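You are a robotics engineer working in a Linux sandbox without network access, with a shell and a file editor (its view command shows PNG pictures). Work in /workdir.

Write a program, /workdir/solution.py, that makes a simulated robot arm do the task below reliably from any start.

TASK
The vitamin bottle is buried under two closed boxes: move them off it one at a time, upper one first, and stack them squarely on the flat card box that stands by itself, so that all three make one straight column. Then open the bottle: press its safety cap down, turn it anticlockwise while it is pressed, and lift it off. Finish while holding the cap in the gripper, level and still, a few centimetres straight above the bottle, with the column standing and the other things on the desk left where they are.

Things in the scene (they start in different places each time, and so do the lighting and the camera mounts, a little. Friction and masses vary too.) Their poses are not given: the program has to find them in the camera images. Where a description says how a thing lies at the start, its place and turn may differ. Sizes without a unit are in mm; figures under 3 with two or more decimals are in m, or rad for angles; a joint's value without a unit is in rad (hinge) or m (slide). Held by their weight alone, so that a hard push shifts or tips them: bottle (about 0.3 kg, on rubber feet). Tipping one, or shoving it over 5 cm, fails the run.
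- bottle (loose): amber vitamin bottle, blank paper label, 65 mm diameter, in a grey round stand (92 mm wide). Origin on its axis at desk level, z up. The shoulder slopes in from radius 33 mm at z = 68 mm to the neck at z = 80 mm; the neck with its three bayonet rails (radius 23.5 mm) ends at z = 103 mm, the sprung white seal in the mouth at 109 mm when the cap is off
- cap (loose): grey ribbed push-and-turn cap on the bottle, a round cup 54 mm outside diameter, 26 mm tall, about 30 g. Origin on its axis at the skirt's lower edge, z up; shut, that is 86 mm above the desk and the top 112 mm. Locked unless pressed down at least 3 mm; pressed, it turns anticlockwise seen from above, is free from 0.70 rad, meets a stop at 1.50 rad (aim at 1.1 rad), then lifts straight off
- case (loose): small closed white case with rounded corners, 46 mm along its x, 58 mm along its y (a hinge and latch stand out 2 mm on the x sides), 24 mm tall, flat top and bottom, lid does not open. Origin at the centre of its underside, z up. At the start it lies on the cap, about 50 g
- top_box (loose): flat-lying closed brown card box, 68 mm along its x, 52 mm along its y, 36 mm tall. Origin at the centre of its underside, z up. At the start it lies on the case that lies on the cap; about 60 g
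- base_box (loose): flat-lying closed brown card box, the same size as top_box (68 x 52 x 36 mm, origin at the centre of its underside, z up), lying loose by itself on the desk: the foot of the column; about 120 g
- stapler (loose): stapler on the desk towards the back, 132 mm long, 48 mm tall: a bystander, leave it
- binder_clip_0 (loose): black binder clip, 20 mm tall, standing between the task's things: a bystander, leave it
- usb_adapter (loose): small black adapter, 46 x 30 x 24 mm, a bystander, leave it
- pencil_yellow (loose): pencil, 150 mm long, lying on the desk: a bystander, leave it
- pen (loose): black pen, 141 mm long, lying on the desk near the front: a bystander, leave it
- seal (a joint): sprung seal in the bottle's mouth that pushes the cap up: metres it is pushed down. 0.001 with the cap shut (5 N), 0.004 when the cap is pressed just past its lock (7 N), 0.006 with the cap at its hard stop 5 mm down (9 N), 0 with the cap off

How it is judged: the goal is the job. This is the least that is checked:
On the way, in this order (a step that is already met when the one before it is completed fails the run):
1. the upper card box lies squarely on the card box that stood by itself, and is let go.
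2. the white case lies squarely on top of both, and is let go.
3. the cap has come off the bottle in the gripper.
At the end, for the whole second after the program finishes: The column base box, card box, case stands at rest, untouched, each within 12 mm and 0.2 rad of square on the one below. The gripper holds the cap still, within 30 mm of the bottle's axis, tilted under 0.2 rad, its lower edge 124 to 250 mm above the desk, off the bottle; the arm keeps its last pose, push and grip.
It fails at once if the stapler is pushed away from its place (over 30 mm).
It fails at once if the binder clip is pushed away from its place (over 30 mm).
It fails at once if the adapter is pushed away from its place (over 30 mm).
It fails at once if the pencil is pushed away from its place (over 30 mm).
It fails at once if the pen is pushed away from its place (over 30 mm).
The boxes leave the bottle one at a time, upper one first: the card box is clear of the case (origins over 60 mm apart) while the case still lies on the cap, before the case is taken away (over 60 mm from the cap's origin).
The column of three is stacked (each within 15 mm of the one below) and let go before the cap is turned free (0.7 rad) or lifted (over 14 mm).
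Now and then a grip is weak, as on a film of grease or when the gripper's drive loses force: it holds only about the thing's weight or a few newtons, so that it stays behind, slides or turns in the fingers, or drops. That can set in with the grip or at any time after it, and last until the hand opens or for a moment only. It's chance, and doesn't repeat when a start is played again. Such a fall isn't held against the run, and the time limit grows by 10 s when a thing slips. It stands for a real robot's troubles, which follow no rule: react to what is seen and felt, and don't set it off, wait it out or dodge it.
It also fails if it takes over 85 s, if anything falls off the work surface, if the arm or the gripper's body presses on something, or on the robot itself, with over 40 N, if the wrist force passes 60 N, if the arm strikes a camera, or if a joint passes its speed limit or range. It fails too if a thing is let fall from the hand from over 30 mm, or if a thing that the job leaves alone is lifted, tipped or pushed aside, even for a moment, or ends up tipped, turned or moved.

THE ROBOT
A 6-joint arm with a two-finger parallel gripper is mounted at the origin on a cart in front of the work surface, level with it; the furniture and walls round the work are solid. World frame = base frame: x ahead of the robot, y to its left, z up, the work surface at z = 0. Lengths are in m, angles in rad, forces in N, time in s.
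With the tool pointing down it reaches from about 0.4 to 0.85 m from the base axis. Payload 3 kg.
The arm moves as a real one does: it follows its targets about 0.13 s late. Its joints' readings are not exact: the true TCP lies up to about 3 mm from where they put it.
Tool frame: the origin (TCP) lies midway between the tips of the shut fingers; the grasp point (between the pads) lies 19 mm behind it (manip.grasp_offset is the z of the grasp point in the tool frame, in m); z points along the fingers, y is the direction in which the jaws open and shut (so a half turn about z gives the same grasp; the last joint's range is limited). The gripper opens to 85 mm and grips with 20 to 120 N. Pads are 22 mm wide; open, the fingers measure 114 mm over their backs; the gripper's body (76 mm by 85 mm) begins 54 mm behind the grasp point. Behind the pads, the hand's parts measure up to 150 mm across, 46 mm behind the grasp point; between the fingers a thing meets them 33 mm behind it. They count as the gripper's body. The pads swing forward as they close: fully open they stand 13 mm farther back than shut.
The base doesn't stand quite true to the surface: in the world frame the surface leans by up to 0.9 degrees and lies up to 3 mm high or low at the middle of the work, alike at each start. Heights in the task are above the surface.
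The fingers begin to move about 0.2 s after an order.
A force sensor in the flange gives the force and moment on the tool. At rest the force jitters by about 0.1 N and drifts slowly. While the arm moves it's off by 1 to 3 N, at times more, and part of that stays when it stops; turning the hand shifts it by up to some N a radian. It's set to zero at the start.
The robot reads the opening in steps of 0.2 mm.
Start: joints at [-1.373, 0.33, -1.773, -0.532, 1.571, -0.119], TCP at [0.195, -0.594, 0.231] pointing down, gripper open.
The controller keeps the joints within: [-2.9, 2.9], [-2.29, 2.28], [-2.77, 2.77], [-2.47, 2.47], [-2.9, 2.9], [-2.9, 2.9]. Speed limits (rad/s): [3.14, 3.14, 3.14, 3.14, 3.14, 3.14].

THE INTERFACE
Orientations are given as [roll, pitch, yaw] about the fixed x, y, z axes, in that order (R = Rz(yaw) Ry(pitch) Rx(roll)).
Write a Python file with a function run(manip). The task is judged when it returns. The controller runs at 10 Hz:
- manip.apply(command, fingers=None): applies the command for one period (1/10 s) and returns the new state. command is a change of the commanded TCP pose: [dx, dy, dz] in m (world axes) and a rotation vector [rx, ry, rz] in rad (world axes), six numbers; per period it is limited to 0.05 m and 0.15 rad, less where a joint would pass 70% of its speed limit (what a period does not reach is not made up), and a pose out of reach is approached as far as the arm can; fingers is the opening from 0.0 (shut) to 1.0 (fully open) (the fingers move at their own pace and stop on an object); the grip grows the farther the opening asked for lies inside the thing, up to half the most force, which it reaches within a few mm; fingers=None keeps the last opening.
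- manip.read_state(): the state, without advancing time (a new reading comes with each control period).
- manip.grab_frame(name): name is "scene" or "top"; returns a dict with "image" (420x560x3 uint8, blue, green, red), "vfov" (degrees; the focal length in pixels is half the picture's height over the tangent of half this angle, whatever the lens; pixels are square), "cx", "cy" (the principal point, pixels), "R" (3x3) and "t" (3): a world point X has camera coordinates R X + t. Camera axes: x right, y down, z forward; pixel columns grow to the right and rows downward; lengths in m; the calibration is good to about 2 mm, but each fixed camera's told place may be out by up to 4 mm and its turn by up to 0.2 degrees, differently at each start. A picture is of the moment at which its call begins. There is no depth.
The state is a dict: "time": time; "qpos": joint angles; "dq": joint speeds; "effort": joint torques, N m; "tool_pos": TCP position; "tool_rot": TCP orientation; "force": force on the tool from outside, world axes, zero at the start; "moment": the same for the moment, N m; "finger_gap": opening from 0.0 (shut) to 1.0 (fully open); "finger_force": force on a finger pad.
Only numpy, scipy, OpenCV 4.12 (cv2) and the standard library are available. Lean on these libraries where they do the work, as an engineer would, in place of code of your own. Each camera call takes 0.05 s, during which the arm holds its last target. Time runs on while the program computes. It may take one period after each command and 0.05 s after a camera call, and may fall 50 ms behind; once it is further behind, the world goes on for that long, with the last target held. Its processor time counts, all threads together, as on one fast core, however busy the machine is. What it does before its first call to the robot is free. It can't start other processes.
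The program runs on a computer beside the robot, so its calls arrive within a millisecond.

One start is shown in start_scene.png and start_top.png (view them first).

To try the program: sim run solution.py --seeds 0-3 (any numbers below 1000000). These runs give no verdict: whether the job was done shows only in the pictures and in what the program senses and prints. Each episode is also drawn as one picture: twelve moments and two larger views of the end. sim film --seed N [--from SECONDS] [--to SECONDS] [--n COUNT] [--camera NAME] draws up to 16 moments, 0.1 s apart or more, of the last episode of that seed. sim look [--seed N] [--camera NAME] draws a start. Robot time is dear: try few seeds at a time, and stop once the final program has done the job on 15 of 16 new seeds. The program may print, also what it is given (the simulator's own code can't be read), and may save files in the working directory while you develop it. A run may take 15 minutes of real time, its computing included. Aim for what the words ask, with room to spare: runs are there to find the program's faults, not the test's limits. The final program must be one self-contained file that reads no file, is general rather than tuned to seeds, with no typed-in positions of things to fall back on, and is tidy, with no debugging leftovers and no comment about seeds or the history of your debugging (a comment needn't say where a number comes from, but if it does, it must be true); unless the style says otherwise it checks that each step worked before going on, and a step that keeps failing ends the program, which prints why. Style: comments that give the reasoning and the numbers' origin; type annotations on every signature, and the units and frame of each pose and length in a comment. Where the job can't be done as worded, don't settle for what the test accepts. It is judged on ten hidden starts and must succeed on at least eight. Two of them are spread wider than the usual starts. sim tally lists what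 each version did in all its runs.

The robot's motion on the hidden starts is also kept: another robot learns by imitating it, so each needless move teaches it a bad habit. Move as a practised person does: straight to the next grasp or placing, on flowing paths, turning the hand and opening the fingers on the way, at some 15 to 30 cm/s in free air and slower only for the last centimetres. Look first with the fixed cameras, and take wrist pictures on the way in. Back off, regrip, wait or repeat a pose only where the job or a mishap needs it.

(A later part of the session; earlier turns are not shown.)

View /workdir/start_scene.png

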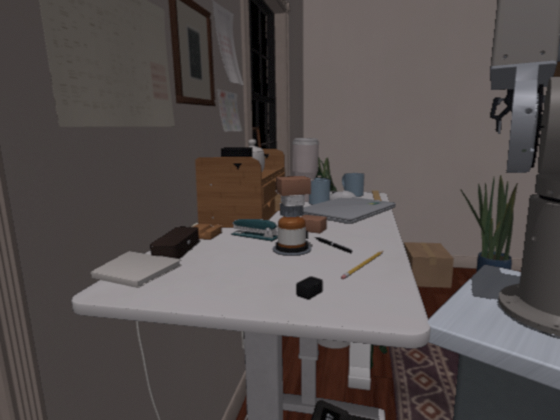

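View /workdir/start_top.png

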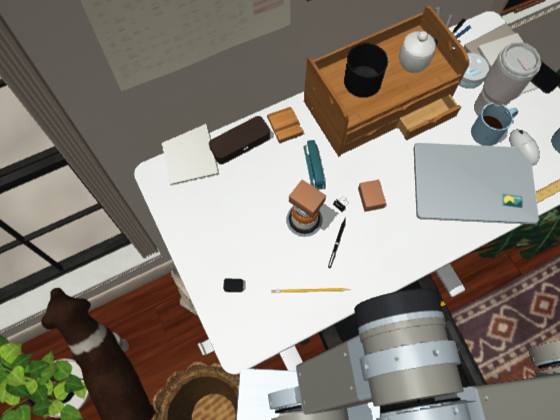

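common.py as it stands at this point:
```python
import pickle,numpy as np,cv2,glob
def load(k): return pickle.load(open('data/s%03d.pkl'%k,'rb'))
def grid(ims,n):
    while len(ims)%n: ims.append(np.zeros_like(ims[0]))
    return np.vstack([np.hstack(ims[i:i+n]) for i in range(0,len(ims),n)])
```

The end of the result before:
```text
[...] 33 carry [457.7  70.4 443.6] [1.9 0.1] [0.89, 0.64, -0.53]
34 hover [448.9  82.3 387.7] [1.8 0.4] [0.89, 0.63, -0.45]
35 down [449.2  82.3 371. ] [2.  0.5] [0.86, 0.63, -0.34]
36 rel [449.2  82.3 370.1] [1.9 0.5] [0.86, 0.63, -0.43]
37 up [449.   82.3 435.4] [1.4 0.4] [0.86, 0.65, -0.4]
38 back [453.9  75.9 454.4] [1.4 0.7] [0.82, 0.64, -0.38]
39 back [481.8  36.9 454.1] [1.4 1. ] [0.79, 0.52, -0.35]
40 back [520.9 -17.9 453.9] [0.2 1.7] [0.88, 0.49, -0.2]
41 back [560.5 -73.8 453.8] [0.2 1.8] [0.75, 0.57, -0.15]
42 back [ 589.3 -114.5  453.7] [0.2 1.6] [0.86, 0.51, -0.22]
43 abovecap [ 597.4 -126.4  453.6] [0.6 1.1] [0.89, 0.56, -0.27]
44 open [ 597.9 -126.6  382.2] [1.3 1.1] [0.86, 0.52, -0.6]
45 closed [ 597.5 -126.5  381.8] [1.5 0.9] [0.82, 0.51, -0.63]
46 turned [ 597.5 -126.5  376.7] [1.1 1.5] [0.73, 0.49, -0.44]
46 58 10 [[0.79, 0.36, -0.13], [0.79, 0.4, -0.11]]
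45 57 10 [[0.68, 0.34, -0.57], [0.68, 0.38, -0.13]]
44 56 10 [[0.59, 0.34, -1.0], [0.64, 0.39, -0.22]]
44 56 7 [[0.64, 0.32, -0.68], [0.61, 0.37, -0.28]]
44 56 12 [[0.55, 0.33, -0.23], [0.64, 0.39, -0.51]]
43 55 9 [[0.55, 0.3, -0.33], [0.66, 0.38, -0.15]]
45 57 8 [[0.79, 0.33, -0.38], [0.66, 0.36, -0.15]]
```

```bash
cd /workdir; cat > solution.py <<'E'
"""Stack the card box and the case on the base box, then open the push-and-turn bottle.

Units are m, rad, N and s.  Positions are in the world frame (x ahead, y left, z up).  A hand pose is
[x, y, z, yaw] of the TCP with the tool pointing down; the jaws move at right angles to that yaw.

Everything is found in the top camera, by fitting the outline of each thing's flat top face.  The arm
hides the place where it works, so the pile is looked at while the hand is at the column, and the column
while the hand is over the pile.  The round lid on the wrist shows how far the camera is out.
"""
from __future__ import annotations

from dataclasses import dataclass, replace
from typing import Any, Optional, Sequence

import cv2
import numpy as np
from scipy.optimize import least_squares
from scipy.spatial.transform import Rotation

Array = np.ndarray
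cv2.setNumThreads(1)  # all threads' time counts, so more of them gain nothing


# ------------------------------------------------------------------------------------------- the things

@dataclass(frozen=True)
class Shape:
    """An upright prism whose top face is a rounded rectangle (or a disc), sizes in m."""
    name: str
    length: float
    width: float
    corner: float  # corner radius
    height: float
    hsv_low: tuple[int, int, int]  # the top face's colour (OpenCV HSV), wide enough for light and shade
    hsv_high: tuple[int, int, int]


# Sizes are the task's; the case's corner radius, the wrist lid and the colours were read from pictures.
BOX = Shape("card box", 0.068, 0.052, 0.0, 0.036, (6, 65, 60), (17, 170, 255))
CASE = Shape("case", 0.058, 0.046, 0.010, 0.024, (0, 0, 105), (180, 40, 255))
CAP = Shape("cap", 0.054, 0.054, 0.027, 0.026, (0, 0, 55), (180, 50, 200))
LID = Shape("wrist lid", 0.060, 0.060, 0.030, 0.0, (0, 0, 15), (180, 80, 120))
LID_BEHIND_TCP = 0.293  # m along the tool's axis, read from pictures
CAP_SEAT = 0.086  # m above the desk: the shut cap's lower edge
CAP_HOLD = 0.150  # m above the desk: the cap's lower edge at the end, 4 cm over the bottle's mouth
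BYSTANDER_HEIGHT = 0.048  # m: the stapler, the tallest of them


@dataclass(frozen=True)
class Thing:
    """Where a thing is, in the world frame as the top camera tells it."""
    shape: Shape
    xy: Array  # m, its centre
    z: float  # m above the desk, its underside
    yaw: float = 0.0  # rad, its long side; a half turn gives the same
    support: float = 0.0  # share of its outline that was seen; 0 while it is only expected there

    @property
    def top(self) -> float:
        """Height of the top face above the desk, m."""
        return self.z + self.shape.height

    def rests_on(self, below: Thing) -> bool:
        """Whether it is at the other's top, its centre within 30 mm (about half a box) of the other's."""
        return abs(self.z - below.top) < 0.001 and distance(self.xy, below.xy) < 0.030

    def square_on(self, below: Thing) -> bool:
        """Whether it lies long side on long side, within two thirds of the 12 mm and 0.2 rad allowed."""
        return (self.rests_on(below) and distance(self.xy, below.xy) < 0.008
                and abs(half_turn(self.yaw - below.yaw)) < 0.13)


class Mishap(Exception):
    """A step did not work; a fresh look and another try may mend it."""


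class GiveUp(Exception):
    """The job cannot be finished."""


def distance(a: Array, b: Array) -> float:
    """Level distance between two points or poses, m."""
    return float(np.hypot(*(a[:2] - b[:2])))


def half_turn(angle: float) -> float:
    """The smallest angle (rad) that differs from this one by whole half turns."""
    return (angle + np.pi / 2) % np.pi - np.pi / 2


def turn(angle: float) -> Array:
    """Matrix of an anticlockwise turn (rad) in the plane."""
    return np.array([[np.cos(angle), -np.sin(angle)], [np.sin(angle), np.cos(angle)]])


def azimuth(point: Array) -> float:
    """Bearing of a world point from the robot's base axis, rad."""
    return float(np.arctan2(point[1], point[0]))


# ----------------------------------------------------------------------------------------------- seeing

CELL = 0.0015  # m per cell of a plan view: a little finer than the camera's 2 to 2.5 mm pixels
INSET = 3  # cells inside an outline where the face's own colour is clear of the edge's blur
SEEN = 0.6  # least support of a true sighting; the arm and the clutter fake up to about 0.5


class Picture:
    """One camera frame with its geometry."""

    def __init__(self, frame: dict[str, Any]) -> None:
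        self.image = frame["image"]
        focal = self.image.shape[0] / 2 / np.tan(np.radians(frame["vfov"]) / 2)  # pixels
        lens = np.array([[focal, 0, frame["cx"]], [0, focal, frame["cy"]], [0, 0, 1]])
        self.projection = lens @ np.c_[frame["R"], frame["t"]]

    def homography(self, z: float) -> Array:
        """Map from world (x, y) on the level plane at height z (m) to pixels."""
        p = self.projection
        return np.c_[p[:, :2], p[:, 2] * z + p[:, 3]]

    def on_plane(self, pixel: Array, z: float) -> Array:
        """World (x, y), m, of what a pixel shows if that lies at height z (m)."""
        point = np.linalg.solve(self.homography(z), np.r_[pixel, 1.0])
        return point[:2] / point[2]

    def plan_view(self, centre: Array, z: float, half: int) -> Array:
        """The plane at height z (m), `half` cells each way round a world point; columns are x, rows y."""
        corner = centre - half * CELL
        to_world = np.array([[CELL, 0, corner[0]], [0, CELL, corner[1]], [0, 0, 1]])
        return cv2.warpPerspective(self.image.astype(np.float32), self.homography(z) @ to_world,
                                   (2 * half + 1, 2 * half + 1), borderMode=cv2.BORDER_REPLICATE,
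                                   flags=cv2.INTER_CUBIC | cv2.WARP_INVERSE_MAP)


def outline(shape: Shape) -> tuple[Array, Array]:
    """Points (cells) round the top face and their outward normals, in the thing's own frame."""
    core = np.array([shape.length, shape.width]) / 2 - shape.corner  # the face without its rounding
    angles = (np.arange(56) + 0.5) * 2 * np.pi / 56  # about one point to two pixels
    rays = np.c_[np.cos(angles), np.sin(angles)]
    outside = 1.001 * (core + shape.corner) * rays / np.abs(rays).max(axis=1, keepdims=True)
    nearest = np.clip(outside, -core, core)
    normals = (outside - nearest) / np.linalg.norm(outside - nearest, axis=1, keepdims=True)
    return (nearest + shape.corner * normals) / CELL, normals


def edge_maps(view: Array, coloured: Array, count: int) -> list[Array]:
    """For `count` outward directions: how much each cell looks like the rim of a plain, coloured face.

    Slopes are scaled by the steepest nearby, so that the white case's faint rim against the white desk
    counts almost like a bold one; the 0.5 grey levels a cell keep the camera's noise from counting.
    """
    gx, gy = (cv2.Sobel(view, cv2.CV_32F, dx, 1 - dx, scale=1 / 8) for dx in (1, 0))
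    channel = (gx * gx + gy * gy).argmax(axis=2)[..., None]
    gx, gy = (np.take_along_axis(g, channel, axis=2)[..., 0] for g in (gx, gy))
    slope = cv2.magnitude(gx, gy)
    scale = cv2.dilate(slope, np.ones((5, 5))) + 0.5
    maps = []
    for angle in np.arange(count) * 2 * np.pi / count:
        c, s = float(np.cos(angle)), float(np.sin(angle))
        slope_inside, colour_inside = (np.roll(m, (round(INSET * s), round(INSET * c)), (0, 1))
                                       for m in (slope, coloured))
        rim = np.abs(gx * c + gy * s) - np.abs(gy * c - gx * s) - slope_inside
        maps.append(np.maximum(rim, 0) / scale * colour_inside)
    return maps


def match_outline(shape: Shape, view: Array, coloured: Array, allowed: Array) -> Array:
    """The outline's best [column, row, yaw] in a plan view, of the central places that `allowed` marks."""
    points, normals = outline(shape)
    maps = edge_maps(view, coloured, 24)
    size = len(allowed)
    border = (len(view) - size) // 2
    facing = np.arctan2(normals[:, 1], normals[:, 0])
    best_score, best = -1.0, np.zeros(3)
    for yaw in np.radians([0] if shape.length == shape.width else range(0, 180, 5)):
        cells = np.rint(points @ turn(yaw).T).astype(int) + border
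        directions = np.rint((facing + yaw) * len(maps) / (2 * np.pi)).astype(int) % len(maps)
        votes = np.zeros((size, size), np.float32)
        for (x, y), direction in zip(cells.tolist(), directions.tolist()):
            votes += maps[direction][y:y + size, x:x + size]
        _, score, _, (x, y) = cv2.minMaxLoc(votes * allowed)
        if score > best_score:
            best_score, best = score, np.array([x + border, y + border, yaw])
    return best


def fit_outline(shape: Shape, view: Array, coloured: Array, pose: Array) -> tuple[Array, float]:
    """Refine a [column, row, yaw] to a fraction of a cell; also the share of the outline lying on edges."""
    points, normals = outline(shape)
    steps = np.linspace(-2.5, 2.5, 41)  # cells across the outline

    def sample(image: Array, cells: Array) -> Array:
        return cv2.remap(image, cells.astype(np.float32), None, cv2.INTER_CUBIC)

    def misfit(p: Array, edges: Array, outward: Array, found: Array) -> Array:
        return found * ((points @ turn(p[2]).T + p[:2] - edges) * outward).sum(axis=1)

    for _ in range(2):
        outward = normals @ turn(pose[2]).T
        lines = (points @ turn(pose[2]).T + pose[:2])[:, None] + steps[:, None] * outward[:, None]
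        reach = 0.7 * outward[:, None]  # half a pixel
        change = np.linalg.norm(sample(view, lines + reach) - sample(view, lines - reach), axis=2)
        # The face ends at the first clear edge from inside; a bolder one beyond it is a side or a shadow.
        clear = np.maximum(0.25 * change.max(axis=1, keepdims=True), 2.0)  # grey levels, above the noise
        crest = (change == cv2.dilate(change, np.ones((1, 11)))) & (change > clear)
        crest[:, [0, -1]] = False
        edges = lines[np.arange(len(points)), crest.argmax(axis=1)]
        found = crest.any(axis=1) & (sample(coloured, (edges - INSET * outward)[None])[0] > 0.5)
        fit = least_squares(misfit, pose, args=(edges, outward, found), loss="cauchy", f_scale=0.5,
                            x_scale=[1, 1, 0.05], ftol=1e-3, max_nfev=12)
        pose = fit.x
    return pose, float(np.mean(found & (np.abs(fit.fun) < 1.0)))


def find(picture: Picture, guess: Thing, radius: float, others: Sequence[Thing] = ()) -> Thing:
    """The best sighting at the guess's height within `radius` (m) of it, not where `others` stand."""
    shape = guess.shape
    reach = int(np.ceil(radius / CELL))
    half = reach + int(np.hypot(shape.length, shape.width) / 2 / CELL) + 2 * INSET + 1
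    view = picture.plan_view(guess.xy, guess.top, half)
    hsv = cv2.cvtColor(np.clip(view, 0, 255).astype(np.uint8), cv2.COLOR_BGR2HSV)
    coloured = cv2.inRange(hsv, shape.hsv_low, shape.hsv_high).astype(np.float32) / 255
    view = cv2.GaussianBlur(view, (0, 0), 0.6)
    allowed = np.ones((2 * reach + 1, 2 * reach + 1), np.float32)
    for other in others:
        cell = np.rint((other.xy - guess.xy) / CELL + reach).astype(int)
        apart = 0.9 * (shape.width + other.shape.width) / 2  # m: any closer and they would overlap
        cv2.circle(allowed, cell.tolist(), int(apart / CELL), 0, -1)
    pose, support = fit_outline(shape, view, coloured, match_outline(shape, view, coloured, allowed))
    return replace(guess, xy=guess.xy + (pose[:2] - half) * CELL, yaw=float(pose[2]), support=support)


def find_boxes(picture: Picture) -> tuple[Thing, Thing]:
    """The base box and the box on the pile: brown patches, told apart by how large they look."""
    brown = cv2.inRange(cv2.cvtColor(picture.image, cv2.COLOR_BGR2HSV), BOX.hsv_low, BOX.hsv_high)
    brown = cv2.morphologyEx(brown, cv2.MORPH_OPEN, np.ones((9, 9), np.uint8))  # a box is over 20 pixels wide
    _, _, stats, centres = cv2.connectedComponentsWithStats(brown)
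    sightings = []
    for z in (0.0, CAP_SEAT + CAP.height + CASE.height):
        places = [picture.on_plane(c, z + BOX.height) for c in centres[1:][stats[1:, cv2.CC_STAT_AREA] > 200]]
        fits = [find(picture, Thing(BOX, xy, z), 0.020) for xy in places if 0.3 < np.hypot(*xy) < 0.85]
        best = max(fits, key=lambda fit: fit.support, default=None)
        if best is None or best.support < SEEN:
            raise GiveUp("the two card boxes are not both to be seen")
        sightings.append(best)
    return sightings[0], sightings[1]


# ----------------------------------------------------------------------------------------------- moving

PERIOD = 0.1  # s
FULL_OPENING = 0.085  # m
TRAVEL_SPEED, CLIMB_SPEED = 0.28, 0.20  # m/s
TURN_SPEED = 1.3  # rad/s, under the controller's 1.5
ELBOW_ROOM = 0.11  # m between axes: half the hand's 150 mm width plus the bottle's radius
PASS_OVER = 0.015  # m of air under the fingers or their load when they pass over something
NEAREST_REACH = 0.41  # m from the base axis
WRIST_RANGE = 2.6  # rad of hand yaw either side of its bearing: the last joint's 2.9, less the arm's offset
BUMP = 12.0  # N: well over the force reading's error while the arm moves


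def stroke(seconds: float) -> Array:
    """Progress 0..1, period by period, of a smooth move that would take `seconds` at its top speed."""
    ramp = min(0.5, np.sqrt(0.4 * seconds))  # s to speed up and to slow down; less on a short move
    count = max(int(np.ceil(max(seconds + ramp, 2 * ramp) / PERIOD)), 1)
    times = (np.arange(count) + 0.5) * PERIOD
    speed = np.sin(np.pi / 2 * np.minimum(np.minimum(times, times[::-1]) / max(ramp, PERIOD), 1.0)) ** 2
    return np.cumsum(speed) / speed.sum()


def plan(start: Array, goal: Array, things: Sequence[Thing], hang: float) -> tuple[Array, int]:
    """Hand poses, one a period, of one flowing move; and the index at which it arrives over the goal.

    It is a rise, a level stroke and a descent, overlapped as much as still clears the things and the
    bystanders.  `hang` (m) is how far a load reaches below the TCP.
    """
    floor = BYSTANDER_HEIGHT + PASS_OVER + hang
    way = goal - start
    across = stroke(max(distance(start, goal) / TRAVEL_SPEED, abs(way[3]) / TURN_SPEED))
    level = start + np.r_[0.0, across][:, None] * way
    radius = np.hypot(level[:, 0], level[:, 1])
    # The straight line may cut too near the base; then it bows outwards by just as much.
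    bow = max(0.0, min(NEAREST_REACH, radius[0], radius[-1]) - radius.min())
    level[:, :2] *= (1 + bow * np.sin(np.pi * np.r_[0.0, across]) / radius)[:, None]

    lowest = np.full(len(level), floor)
    for thing in things:
        near = np.linalg.norm(level[:, :2] - thing.xy, axis=1) < ELBOW_ROOM
        lowest[near] = np.maximum(lowest[near], thing.top + PASS_OVER + hang)
    for end in (start, goal):  # in line with either end, the way down is free
        lowest[(np.linalg.norm(level[:, :2] - end[:2], axis=1) < 0.003) & (abs(level[:, 3] - end[3]) < 0.04)] = -1
    summit = max(start[2], goal[2], lowest.max() + 0.005)
    rise, fall = (np.r_[0.0, stroke((summit - end[2]) / CLIMB_SPEED)] for end in (start, goal))

    def compose(set_off: int, come_down: int) -> Optional[Array]:
        ticks = np.arange(1, max(len(rise), set_off + len(level), come_down + len(fall)))
        path = level.take(ticks - set_off, axis=0, mode="clip")
        path[:, 2] = (start[2] + (summit - start[2]) * rise.take(ticks, mode="clip")
                      - (summit - goal[2]) * fall.take(ticks - come_down, mode="clip"))
        return path if np.all(path[:, 2] >= lowest.take(ticks - set_off, mode="clip")) else None

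    last = len(rise) + len(level)
    set_off = next(k for k in range(len(rise) + 1) if compose(k, last) is not None)
    first = max(set_off + len(level) - len(fall), 0)
    path = next(p for k in range(first, last + 1) if (p := compose(set_off, k)) is not None)
    return path, min(set_off + len(across), len(path)) - 1


class Arm:
    """The robot, commanded by absolute hand poses."""

    def __init__(self, manip: Any) -> None:
        self.manip = manip
        self.state = manip.read_state()
        self.pose = np.r_[self.state["tool_pos"], self.state["tool_rot"][2]]  # as last commanded
        self.opening = FULL_OPENING  # m, as last commanded
        self.rest_force = 0.0  # N upwards: the reading when the hand last touched nothing

    @property
    def gap(self) -> float:
        """The measured opening, m."""
        return self.state["finger_gap"] * FULL_OPENING

    @property
    def push(self) -> float:
        """How hard the hand presses down, N."""
        return self.state["force"][2] - self.rest_force

    @property
    def empty(self) -> bool:
        """Whether the closed fingers have reached their target, so that nothing holds them apart."""
        return self.gap < self.opening + 0.0005

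    def step(self, pose: Array) -> None:
        """Command a hand pose and the current opening for one period."""
        dx, dy, dz, dyaw = pose - self.pose
        self.state = self.manip.apply([dx, dy, dz, 0.0, 0.0, dyaw], self.opening / FULL_OPENING)
        self.pose = pose.copy()

    def nudge(self, dz: float = 0.0, dyaw: float = 0.0) -> None:
        """Command a change of height (m) and yaw (rad) for one period."""
        self.step(self.pose + [0.0, 0.0, dz, dyaw])

    def climb(self, z: float, speed: float = CLIMB_SPEED) -> None:
        """Move straight up or down to TCP height z (m), at `speed` (m/s) at most."""
        way = z - self.pose[2]
        for share in np.diff(stroke(abs(way) / speed), prepend=0.0):
            self.nudge(way * share)

    def nearest_yaw(self, yaw: float, xy: Array) -> float:
        """Of the hand yaws (rad) a half turn apart, the nearest that the wrist can take at world xy (m)."""
        yaw = self.pose[3] + half_turn(yaw - self.pose[3])
        twist = yaw - azimuth(xy)
        return yaw - np.pi * np.sign(twist) if abs(twist) > WRIST_RANGE else yaw

    def close(self, span: float, squeeze: float) -> None:
        """Close `squeeze` (m) into a thing `span` (m) wide, and check that the grip is sound."""
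        self.opening = span - squeeze
        for period in range(10):  # the fingers start 0.2 s late and need 0.3 s
            self.nudge()
            if period == 1:
                self.rest_force = self.state["force"][2]
            if self.state["finger_force"] > SOUND_GRIP and abs(self.gap - span) < 0.004:
                return
        raise Mishap("the fingers closed on nothing" if self.empty else "the grip is weak or askew")

    def release(self) -> None:
        """Open until the fingers are 5 mm clear on each side, which keeps them from the neighbours."""
        clear = min(self.gap + 0.010, FULL_OPENING)
        self.opening = min(clear + 0.004, FULL_OPENING)
        for _ in range(8):
            self.nudge()
            if self.gap > clear - 0.002:
                return
        raise GiveUp("the fingers do not open")


# ---------------------------------------------------------------------------------------------- the job

# A light squeeze lets a load that has slid in the fingers give way if it lands early; the cap needs a
# firm one to pass on the press.
LIGHT_SQUEEZE, FIRM_SQUEEZE = 0.002, 0.010  # m by which the opening asked for lies inside the thing
SOUND_GRIP = 8.0  # N on a pad; a weak drive gives a few
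GRIP_HEIGHT = 0.003  # m of the TCP over a thing's underside; the part-open fingers end some 4 mm higher
DESK_GRIP_HEIGHT = 0.008  # m: the same on the desk, so that the fingers stay above a pen
CAP_TURN = 1.1  # rad, between free (0.7) and the stop (1.5)
CAP_PRESS = 12.0  # N: over the seal's 9 N, so the cap sits on its hard stop
MOST_MISHAPS = 6


class Job:
    """What is known about the scene, and the steps that change it."""

    def __init__(self, manip: Any) -> None:
        self.manip = manip
        self.arm = Arm(manip)
        self.base, box = find_boxes(Picture(manip.grab_frame("top")))
        # The case and the cap are hidden under the box, and are looked for once they are uncovered.
        self.things = {BOX: box, CASE: Thing(CASE, box.xy, box.z - CASE.height), CAP: Thing(CAP, box.xy, CAP_SEAT)}
        self.bottle_xy = box.xy  # m, world frame as the top camera tells it
        self.camera_errors: list[Array] = []  # m in world (x, y): wrist lid as seen less as the joints tell
        self.cap_turned = 0.0  # rad

    # Looking

    def look(self) -> Picture:
        """Take a top picture, and measure the camera's error on the wrist lid in it."""
        picture = Picture(self.manip.grab_frame("top"))
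        state = self.arm.state
        centre = state["tool_pos"] - Rotation.from_euler("xyz", state["tool_rot"]).apply([0, 0, LID_BEHIND_TCP])
        lid = find(picture, Thing(LID, centre[:2], centre[2]), 0.012)
        if lid.support > SEEN:
            self.camera_errors.append(lid.xy - centre[:2])
        return picture

    def for_arm(self, xy: Array) -> Array:
        """A world (x, y), m, as the camera tells it, corrected to where the hand must be sent."""
        return xy - np.median(self.camera_errors, axis=0) if self.camera_errors else xy

    def note(self, thing: Thing) -> None:
        """Keep a sighting; the cap on its seat also marks the bottle's axis."""
        self.things[thing.shape] = thing
        if thing.shape is CAP and thing.z == CAP_SEAT:
            self.bottle_xy = thing.xy

    def glance(self, shape: Shape) -> None:
        """Look for a thing near where it is expected, unless it has been seen there already."""
        if not self.things[shape].support:
            sighting = find(self.look(), self.things[shape], 0.020)
            if sighting.support > SEEN:
                self.note(sighting)

    def search(self, picture: Picture, shape: Shape, seats: Sequence[Thing]) -> Optional[Thing]:
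        """Find a thing on top of one of `seats`, or else on the desk round the pile and the column."""
        raised = [(find(picture, Thing(shape, seat.xy, seat.top), 0.030), seat) for seat in seats]
        sightings = [fit for fit, seat in raised if fit.support > SEEN and fit.rests_on(seat)]
        if not sightings:
            radius = distance(self.bottle_xy, self.base.xy) / 2 + 0.12  # m, with room for it to bounce
            fallen = Thing(shape, (self.bottle_xy + self.base.xy) / 2, 0.0)
            sightings = [find(picture, fallen, radius, [self.base, Thing(CAP, self.bottle_xy, 0.0)])]
        best = max(sightings, key=lambda fit: fit.support)
        return best if best.support > SEEN else None

    def survey(self) -> None:
        """After a mishap: let go, swing the arm out of the camera's way and find everything afresh."""
        arm = self.arm
        if arm.opening < FULL_OPENING:
            arm.release()
        arm.opening = FULL_OPENING
        bearings = azimuth(self.bottle_xy), azimuth(self.base.xy)
        sides = min(bearings) - 0.6, max(bearings) + 0.6  # rad: far enough for the elbow to clear both
        side = min(sides, key=lambda bearing: abs(bearing - azimuth(arm.pose)))
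        xy = turn(side) @ [0.5, 0.0]  # m: an easy reach, at a height that passes over the whole pile
        for pose in plan(arm.pose, np.r_[xy, 0.21, arm.nearest_yaw(arm.pose[3], xy)], self.obstacles(), 0.0)[0]:
            arm.step(pose)
        picture = self.look()

        cap_seat = Thing(CAP, self.bottle_xy, CAP_SEAT)
        box = self.search(picture, BOX, [self.base, Thing(CASE, self.bottle_xy, cap_seat.top)])
        if box:
            self.note(box)
            if not box.rests_on(self.base) and (base := find(picture, self.base, 0.020)).support > SEEN:
                self.base = base
            if box.z > cap_seat.top:
                return  # it still covers the case and the cap
        case = self.search(picture, CASE, [self.things[BOX], cap_seat])
        if not box and not (case and case.rests_on(self.things[BOX])):  # else the case hides it
            raise GiveUp("the card box is not to be seen lying flat")
        if not case:
            raise GiveUp("the case is not to be seen lying flat")
        self.note(case)
        if not case.rests_on(cap_seat):
            cap = self.search(picture, CAP, [replace(cap_seat, z=CAP_SEAT - CAP.height)])
            if not cap:
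                raise GiveUp("the cap is not to be seen lying flat")
            self.note(replace(cap, z=CAP_SEAT) if cap.z else cap)

    def obstacles(self, held: Optional[Shape] = None) -> list[Thing]:
        """What the hand must pass over; the bottle counts as high as its cap, on or off."""
        standing = [thing for shape, thing in self.things.items() if shape is not held]
        return standing + [self.base, Thing(CAP, self.bottle_xy, CAP_SEAT)]

    # Handling

    def grip_turn(self, thing: Thing) -> float:
        """Hand yaw less the thing's yaw (rad): 0 grips it across its width, a quarter turn lengthwise."""
        usual = np.pi / 2 if thing.shape is CASE else 0.0  # the case's long sides carry hinge and latch
        if thing.z > 0:
            return usual

        def room(grip: float) -> float:  # m from the open fingers' backs to the bottle or the column
            backs = [thing.xy + turn(thing.yaw + grip) @ [0.0, side * 0.057] for side in (-1, 1)]
            return min(distance(back, other) for back in backs for other in (self.bottle_xy, self.base.xy))

        return usual if room(usual) > 0.07 else max((0.0, np.pi / 2), key=room)

    def reach(self, thing: Thing, yaw: float, placed: Optional[Shape]) -> None:
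        """Bring the open fingers round a thing at a hand yaw (rad), checking the last `placed` on the way."""
        arm = self.arm
        height = thing.z + (GRIP_HEIGHT if thing.z else DESK_GRIP_HEIGHT)
        path, over = plan(arm.pose, np.r_[self.for_arm(thing.xy), height, yaw], self.obstacles(), 0.0)
        for index in range(len(path)):
            if index == 3:  # by now the fingers are rising clear of what they let go
                arm.opening = FULL_OPENING
            arm.step(path[index])
            if arm.push > BUMP:
                arm.climb(arm.pose[2] + 0.03)
                raise Mishap(f"the hand bumped into something on the way to the {thing.shape.name}")
            if index in (over - 8, over - 4) and len(self.camera_errors) < 2:
                self.look()
                blend = np.minimum(np.arange(len(path) - index) / (over - index), 1.0)
                path[index:, :2] += blend[:, None] * (self.for_arm(thing.xy) - path[-1, :2])
            if placed and index in (over - 2, over):
                self.glance(placed)
            if placed and index == over:
                self.check_stacked(placed)
        arm.opening = FULL_OPENING

    def below(self, shape: Shape) -> Thing:
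        """What the box or the case belongs on."""
        return self.base if shape is BOX else self.things[BOX]

    def check_stacked(self, shape: Shape) -> None:
        """Insist that the box or the case has been seen lying squarely in the column."""
        thing = self.things[shape]
        if not thing.support:
            raise Mishap(f"the {shape.name} is not to be seen on the column from here")
        if not thing.square_on(self.below(shape)):
            raise Mishap(f"the {shape.name} lies askew on the column")

    def stack(self, shape: Shape, uncovers: Shape, placed: Optional[Shape]) -> None:
        """Move the box or the case onto the column, and look at what it uncovers."""
        arm, thing = self.arm, self.things[shape]
        grip = self.grip_turn(thing)
        self.reach(thing, arm.nearest_yaw(thing.yaw + grip, thing.xy), placed)
        arm.close(shape.length if grip else shape.width, LIGHT_SQUEEZE)

        below = self.below(shape)
        hang = arm.pose[2] - thing.z
        # The desk's lean and the arm's error leave the landing height unsure by some 6 mm.
        goal = np.r_[self.for_arm(below.xy), below.top + hang + 0.006, arm.nearest_yaw(below.yaw + grip, below.xy)]
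        path, over = plan(arm.pose, goal, self.obstacles(held=shape), hang)
        creep = goal - np.arange(1, 12)[:, None] * [0.0, 0.0, 0.0015, 0.0]  # 15 mm/s, to 10 mm too low
        for index, pose in enumerate(np.r_[path, creep]):
            arm.step(pose)
            if arm.empty:
                raise Mishap(f"the {shape.name} slipped out of the fingers")
            if arm.push > (4.0 if index >= len(path) else BUMP) and index >= over:
                break
            if index == over:
                self.glance(uncovers)
        else:
            raise Mishap(f"the {shape.name} did not meet the column")
        arm.pose, lagging = arm.pose, arm.state["tool_pos"][2]
        arm.step(np.r_[arm.pose[:2], lagging, arm.pose[3]])  # stop where the hand is, not where it was sent
        arm.release()
        self.things[shape] = Thing(shape, below.xy, below.top, below.yaw)
        self.glance(uncovers)

    def unlock_cap(self) -> None:
        """Press the gripped cap onto its hard stop and turn it on to CAP_TURN."""
        arm = self.arm
        lowest = arm.pose[2] - 0.009  # m: its 5 mm of travel and the arm's give; more means it slides
        while arm.push < CAP_PRESS - 1.5:
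            if arm.pose[2] < lowest:
                raise Mishap("the fingers slid down the cap")
            arm.nudge(-0.0008)
        angle = CAP_TURN - self.cap_turned
        for share in np.r_[np.diff(stroke(angle / TURN_SPEED), prepend=0.0), 0.0]:
            before = arm.state["tool_rot"][2]
            # On its stop the cap gives about 0.1 mm per newton; a third of that each period is steady.
            arm.nudge(np.clip((arm.push - CAP_PRESS) * 3e-5, -0.0003, 0.0003), angle * share)
            if arm.push < 6.0:  # N: the seal needs 7 to stay unlocked
                raise Mishap("the cap slipped in the fingers while it was turned")
            self.cap_turned += half_turn(arm.state["tool_rot"][2] - before)

    def open_bottle(self, placed: Optional[Shape]) -> None:
        """Unlock the cap, lift it off and hold it still over the bottle."""
        arm, cap = self.arm, self.things[CAP]
        # The cap is round, so the hand keeps its yaw, as long as that leaves the wrist room to turn.
        twist = np.clip(arm.pose[3] - azimuth(cap.xy), -WRIST_RANGE, WRIST_RANGE - CAP_TURN)
        self.reach(cap, azimuth(cap.xy) + twist, placed)
        arm.close(CAP.width, FIRM_SQUEEZE)
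        hang = arm.pose[2] - cap.z
        if self.cap_turned < CAP_TURN - 0.2:
            self.unlock_cap()
        goal = np.r_[self.for_arm(self.bottle_xy), CAP_HOLD + hang, arm.pose[3]]
        if cap.z:
            arm.climb(goal[2], 0.10)
        else:
            for pose in plan(arm.pose, goal, self.obstacles(held=CAP), hang)[0]:
                arm.step(pose)
        for _ in range(4):  # the arm follows late; let it come to rest
            arm.nudge()
        if arm.gap < CAP.width - 0.005:
            raise Mishap("the cap slipped out of the fingers")

    def finish(self) -> None:
        """Do whatever the scene still lacks, from the foot of the column up."""
        placed = None
        for shape, uncovers in ((BOX, CASE), (CASE, CAP)):
            if not self.things[shape].square_on(self.below(shape)):
                self.stack(shape, uncovers, placed)
                placed = shape
                if not self.things[uncovers].support:
                    raise Mishap(f"the {uncovers.name} is not to be seen from here")
        self.open_bottle(placed)


def run(manip: Any) -> None:
    """Do the job; after a mishap look again and carry on from what is seen."""
    try:
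        job = Job(manip)
        for _ in range(MOST_MISHAPS):
            try:
                job.finish()
                print("Done: the column stands and the cap is held over the bottle.")
                return
            except Mishap as mishap:
                print(f"{job.arm.state['time']:.1f} s: {mishap}; looking again.")
                job.survey()
        raise GiveUp(f"{MOST_MISHAPS} tries all went wrong")
    except GiveUp as reason:
        print(f"Stopped: {reason}.")
E
cat > harness.py <<'E'

# ---- development harness
_run=run
def run(manip):
    import pickle,os,traceback
    log=[];frames=[];finds=[]
    g=globals(); _find=g['find']
    def lf(picture,guess,radius,others=()):
        r=_find(picture,guess,radius,others); finds.append((len(frames)-1,guess.shape.name,guess.xy,guess.z,radius,r.xy,r.yaw,r.support)); return r
    g['find']=lf
    class P:
        def read_state(s): return manip.read_state()
        def apply(s,c,f=None):
            c,f=inject(manip,log,c,f)
            st=manip.apply(c,f); log.append((np.array(c),f,st)); return st
        def grab_frame(s,n):
            st=manip.read_state(); fr=manip.grab_frame(n); frames.append((n,st,fr)); return fr
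    try: _run(P())
    except Exception: traceback.print_exc()
    frames.append(('end',manip.read_state(),manip.grab_frame('scene')))
    os.makedirs('logs',exist_ok=True)
    name='logs/%s_%d.pkl'%(TAG,int(abs(frames[0][2]['t'][0])*1e6))
    pickle.dump((log,frames,finds),open(name,'wb')); print(name)
def inject(manip,log,c,f): return c,f
E
cat > mk.sh <<'E'
#!/bin/bash
(cat solution.py harness.py; echo "TAG='$1'"; [ -n "$2" ] && cat $2) > dev.py
E
chmod +x mk.sh
cat > t3.py <<'E'
from solution import *; from common import *; import time,glob
for k in range(12):
    f=load(k)['top'][0]; t=time.time(); b,x=find_boxes(Picture(f)); print(k,[(np.round(q.xy*1e3,1).tolist(),round(q.yaw,2),round(q.support,2)) for q in(b,x)],round(time.time()-t,3))
f=load(0)['top'][0]
for p in sorted(glob.glob('looks/*.png')):
    f=dict(f,image=cv2.imread(p))
    try: b,x=find_boxes(Picture(f)); print(p,[(np.round(q.xy*1e3).tolist(),round(q.support,2)) for q in(b,x)],round(distance(b.xy,x.xy),3),round(azimuth(b.xy)-azimuth(x.xy),2))
    except GiveUp as e: print(p,e)
np.set_printoptions(precision=3,suppress=True)
T=[Thing(BOX,np.array([.45,.08]),0),Thing(CASE,np.array([.6,-.12]),.112)]
t=time.time();print(*plan(np.array([.6,-.12,.139,0]),np.array([.45,.08,.045,1]),T,.003),time.time()-t)
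E
python3 t3.py
```

```text
0 [([544.1, 103.2], 1.52, 0.98), ([484.0, -141.0], 0.07, 1.0)] 0.174
1 [([410.8, -148.5], 1.49, 0.98), ([541.1, 199.0], 1.83, 1.0)] 0.109
2 [([446.9, 12.2], 0.21, 0.98), ([416.1, 176.5], 2.05, 0.96)] 0.103
3 [([451.9, 78.7], 0.6, 1.0), ([597.5, -126.3], 1.74, 0.96)] 0.113
4 [([418.1, 41.2], 0.95, 1.0), ([532.7, -84.2], 0.42, 0.96)] 0.131
5 [([575.3, 184.2], 1.85, 1.0), ([518.6, -74.0], 0.21, 0.98)] 0.161
6 [([548.9, -190.4], 1.38, 0.91), ([548.5, 91.2], 1.57, 0.96)] 0.124
7 [([578.6, -106.0], 0.38, 0.96), ([448.3, 74.7], 2.98, 0.89)] 0.109
8 [([601.2, 126.4], 0.49, 1.0), ([441.7, -188.3], 2.1, 1.0)] 0.169
9 [([592.7, -69.0], 1.23, 0.91), ([529.5, 219.8], 0.1, 0.93)] 0.111
10 [([599.4, 85.1], 0.26, 0.98), ([580.9, -160.3], 2.75, 1.0)] 0.193
11 [([473.4, 138.6], -0.04, 0.89), ([576.8, -169.0], 0.02, 0.96)] 0.199
looks/t100.png [([559.0, 106.0], 0.79), ([487.0, -161.0], 0.77)] 0.277 0.51
looks/t101.png [([577.0, -24.0], 0.64), ([444.0, 226.0], 0.71)] 0.284 -0.51
looks/t102.png [([574.0, 139.0], 0.8), ([218.0, 260.0], 0.71)] 0.376 -0.64
looks/t103.png [([489.0, -116.0], 0.88), ([480.0, 177.0], 0.8)] 0.293 -0.59
looks/t104.png [([508.0, 129.0], 0.98), ([573.0, -120.0], 0.98)] 0.258 0.46
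looks/t105.png [([497.0, 161.0], 0.96), ([572.0, -60.0], 0.96)] 0.234 0.42
looks/t106.png [([569.0, -67.0], 0.89), ([562.0, 261.0], 0.86)] 0.329 -0.55
looks/t107.png [([479.0, 132.0], 0.7), ([499.0, -115.0], 0.91)] 0.248 0.5
looks/t108.png [([516.0, 59.0], 0.96), ([534.0, -175.0], 0.98)] 0.235 0.43
looks/t109.png [([569.0, -34.0], 0.96), ([463.0, 129.0], 0.98)] 0.195 -0.33
looks/t110.png [([623.0, -23.0], 0.84), ([430.0, 102.0], 0.75)] 0.229 -0.27
looks/t111.png [([471.0, 44.0], 0.88), ([456.0, -99.0], 0.93)] 0.144 0.31
looks/t112.png [([544.0, -160.0], 0.73), ([497.0, -144.0], 0.96)] 0.05 -0.01
looks/t113.png [([806.0, 109.0], 0.86), ([566.0, -153.0], 0.96)] 0.356 0.4
looks/t114.png [([449.0, -108.0], 0.95), ([434.0, 55.0], 1.0)] 0.163 -0.36
looks/t115.png [([559.0, -80.0], 0.95), ([382.0, 229.0], 0.96)] 0.357 -0.68
looks/t116.png [([484.0, 315.0], 0.98), ([553.0, -73.0], 1.0)] 0.395 0.71
looks/t117.png [([592.0, 21.0], 0.91), ([468.0, -101.0], 0.95)] 0.174 0.25
looks/t118.png [([622.0, -162.0], 0.96), ([493.0, 176.0], 0.96)] 0.362 -0.6
looks/t119.png [([514.0, 83.0], 0.84), ([641.0, -111.0], 0.91)] 0.232 0.33
looks/t120.png [([522.0, 255.0], 0.96), ([508.0, -58.0], 1.0)] 0.313 0.57
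looks/t121.png [([784.0, 145.0], 0.64), ([528.0, -129.0], 0.66)] 0.375 0.42
looks/t122.png [([546.0, 154.0], 0.91), ([555.0, -122.0], 0.96)] 0.276 0.49
looks/t123.png [([500.0, -243.0], 0.95), ([492.0, 294.0], 1.0)] 0.537 -0.99
looks/t124.png [([656.0, -203.0], 0.68), ([579.0, 124.0], 0.79)] 0.336 -0.51
looks/t125.png [([608.0, 191.0], 0.98), ([735.0, 67.0], 0.68)] 0.178 0.21
looks/t126.png [([593.0, 215.0], 0.91), ([578.0, -103.0], 1.0)] 0.319 0.52
looks/t127.png [([472.0, 174.0], 0.98), ([559.0, -97.0], 0.96)] 0.285 0.53
looks/t128.png [([531.0, -162.0], 1.0), ([475.0, 195.0], 0.95)] 0.362 -0.69
looks/t129.png [([504.0, -70.0], 0.98), ([464.0, 294.0], 1.0)] 0.367 -0.7
looks/t130.png [([465.0, -141.0], 0.98), ([498.0, 277.0], 0.93)] 0.419 -0.8
looks/t131.png [([542.0, 268.0], 0.82), ([473.0, -102.0], 0.96)] 0.377 0.67
looks/t132.png [([450.0, -168.0], 0.96), ([590.0, 97.0], 0.96)] 0.3 -0.52
looks/t133.png [([437.0, 194.0], 0.95), ([486.0, -70.0], 0.98)] 0.269 0.56
looks/t134.png [([583.0, -135.0], 1.0), ([578.0, 86.0], 0.98)] 0.222 -0.38
looks/t135.png [([479.0, 114.0], 0.8), ([585.0, -75.0], 0.77)] 0.216 0.36
looks/t136.png [([597.0, 226.0], 0.8), ([471.0, -154.0], 0.82)] 0.4 0.68
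looks/t137.png [([458.0, 154.0], 0.96), ([478.0, -67.0], 0.96)] 0.221 0.46
looks/t138.png [([516.0, 97.0], 0.96), ([479.0, -94.0], 1.0)] 0.195 0.38
looks/t139.png [([671.0, 11.0], 0.91), ([454.0, -86.0], 0.96)] 0.237 0.2
[[ 0.6   -0.12   0.14   0.   ]
 [ 0.6   -0.12   0.146  0.   ]
 [ 0.6   -0.119  0.152  0.003]
 [ 0.596 -0.115  0.158  0.026]
 [ 0.588 -0.104  0.159  0.081]
 [ 0.575 -0.086  0.159  0.169]
 [ 0.558 -0.064  0.159  0.278]
 [ 0.542 -0.042  0.159  0.389]
 [ 0.525 -0.02   0.154  0.5  ]
 [ 0.508  0.002  0.145  0.611]
 [ 0.492  0.024  0.129  0.722]
 [ 0.475  0.046  0.111  0.831]
 [ 0.462  0.064  0.093  0.919]
 [ 0.454  0.075  0.075  0.974]
 [ 0.45   0.079  0.059  0.997]
 [ 0.45   0.08   0.05   1.   ]
 [ 0.45   0.08   0.045  1.   ]
 [ 0.45   0.08   0.045  1.   ]] 15 0.00031447410583496094
```

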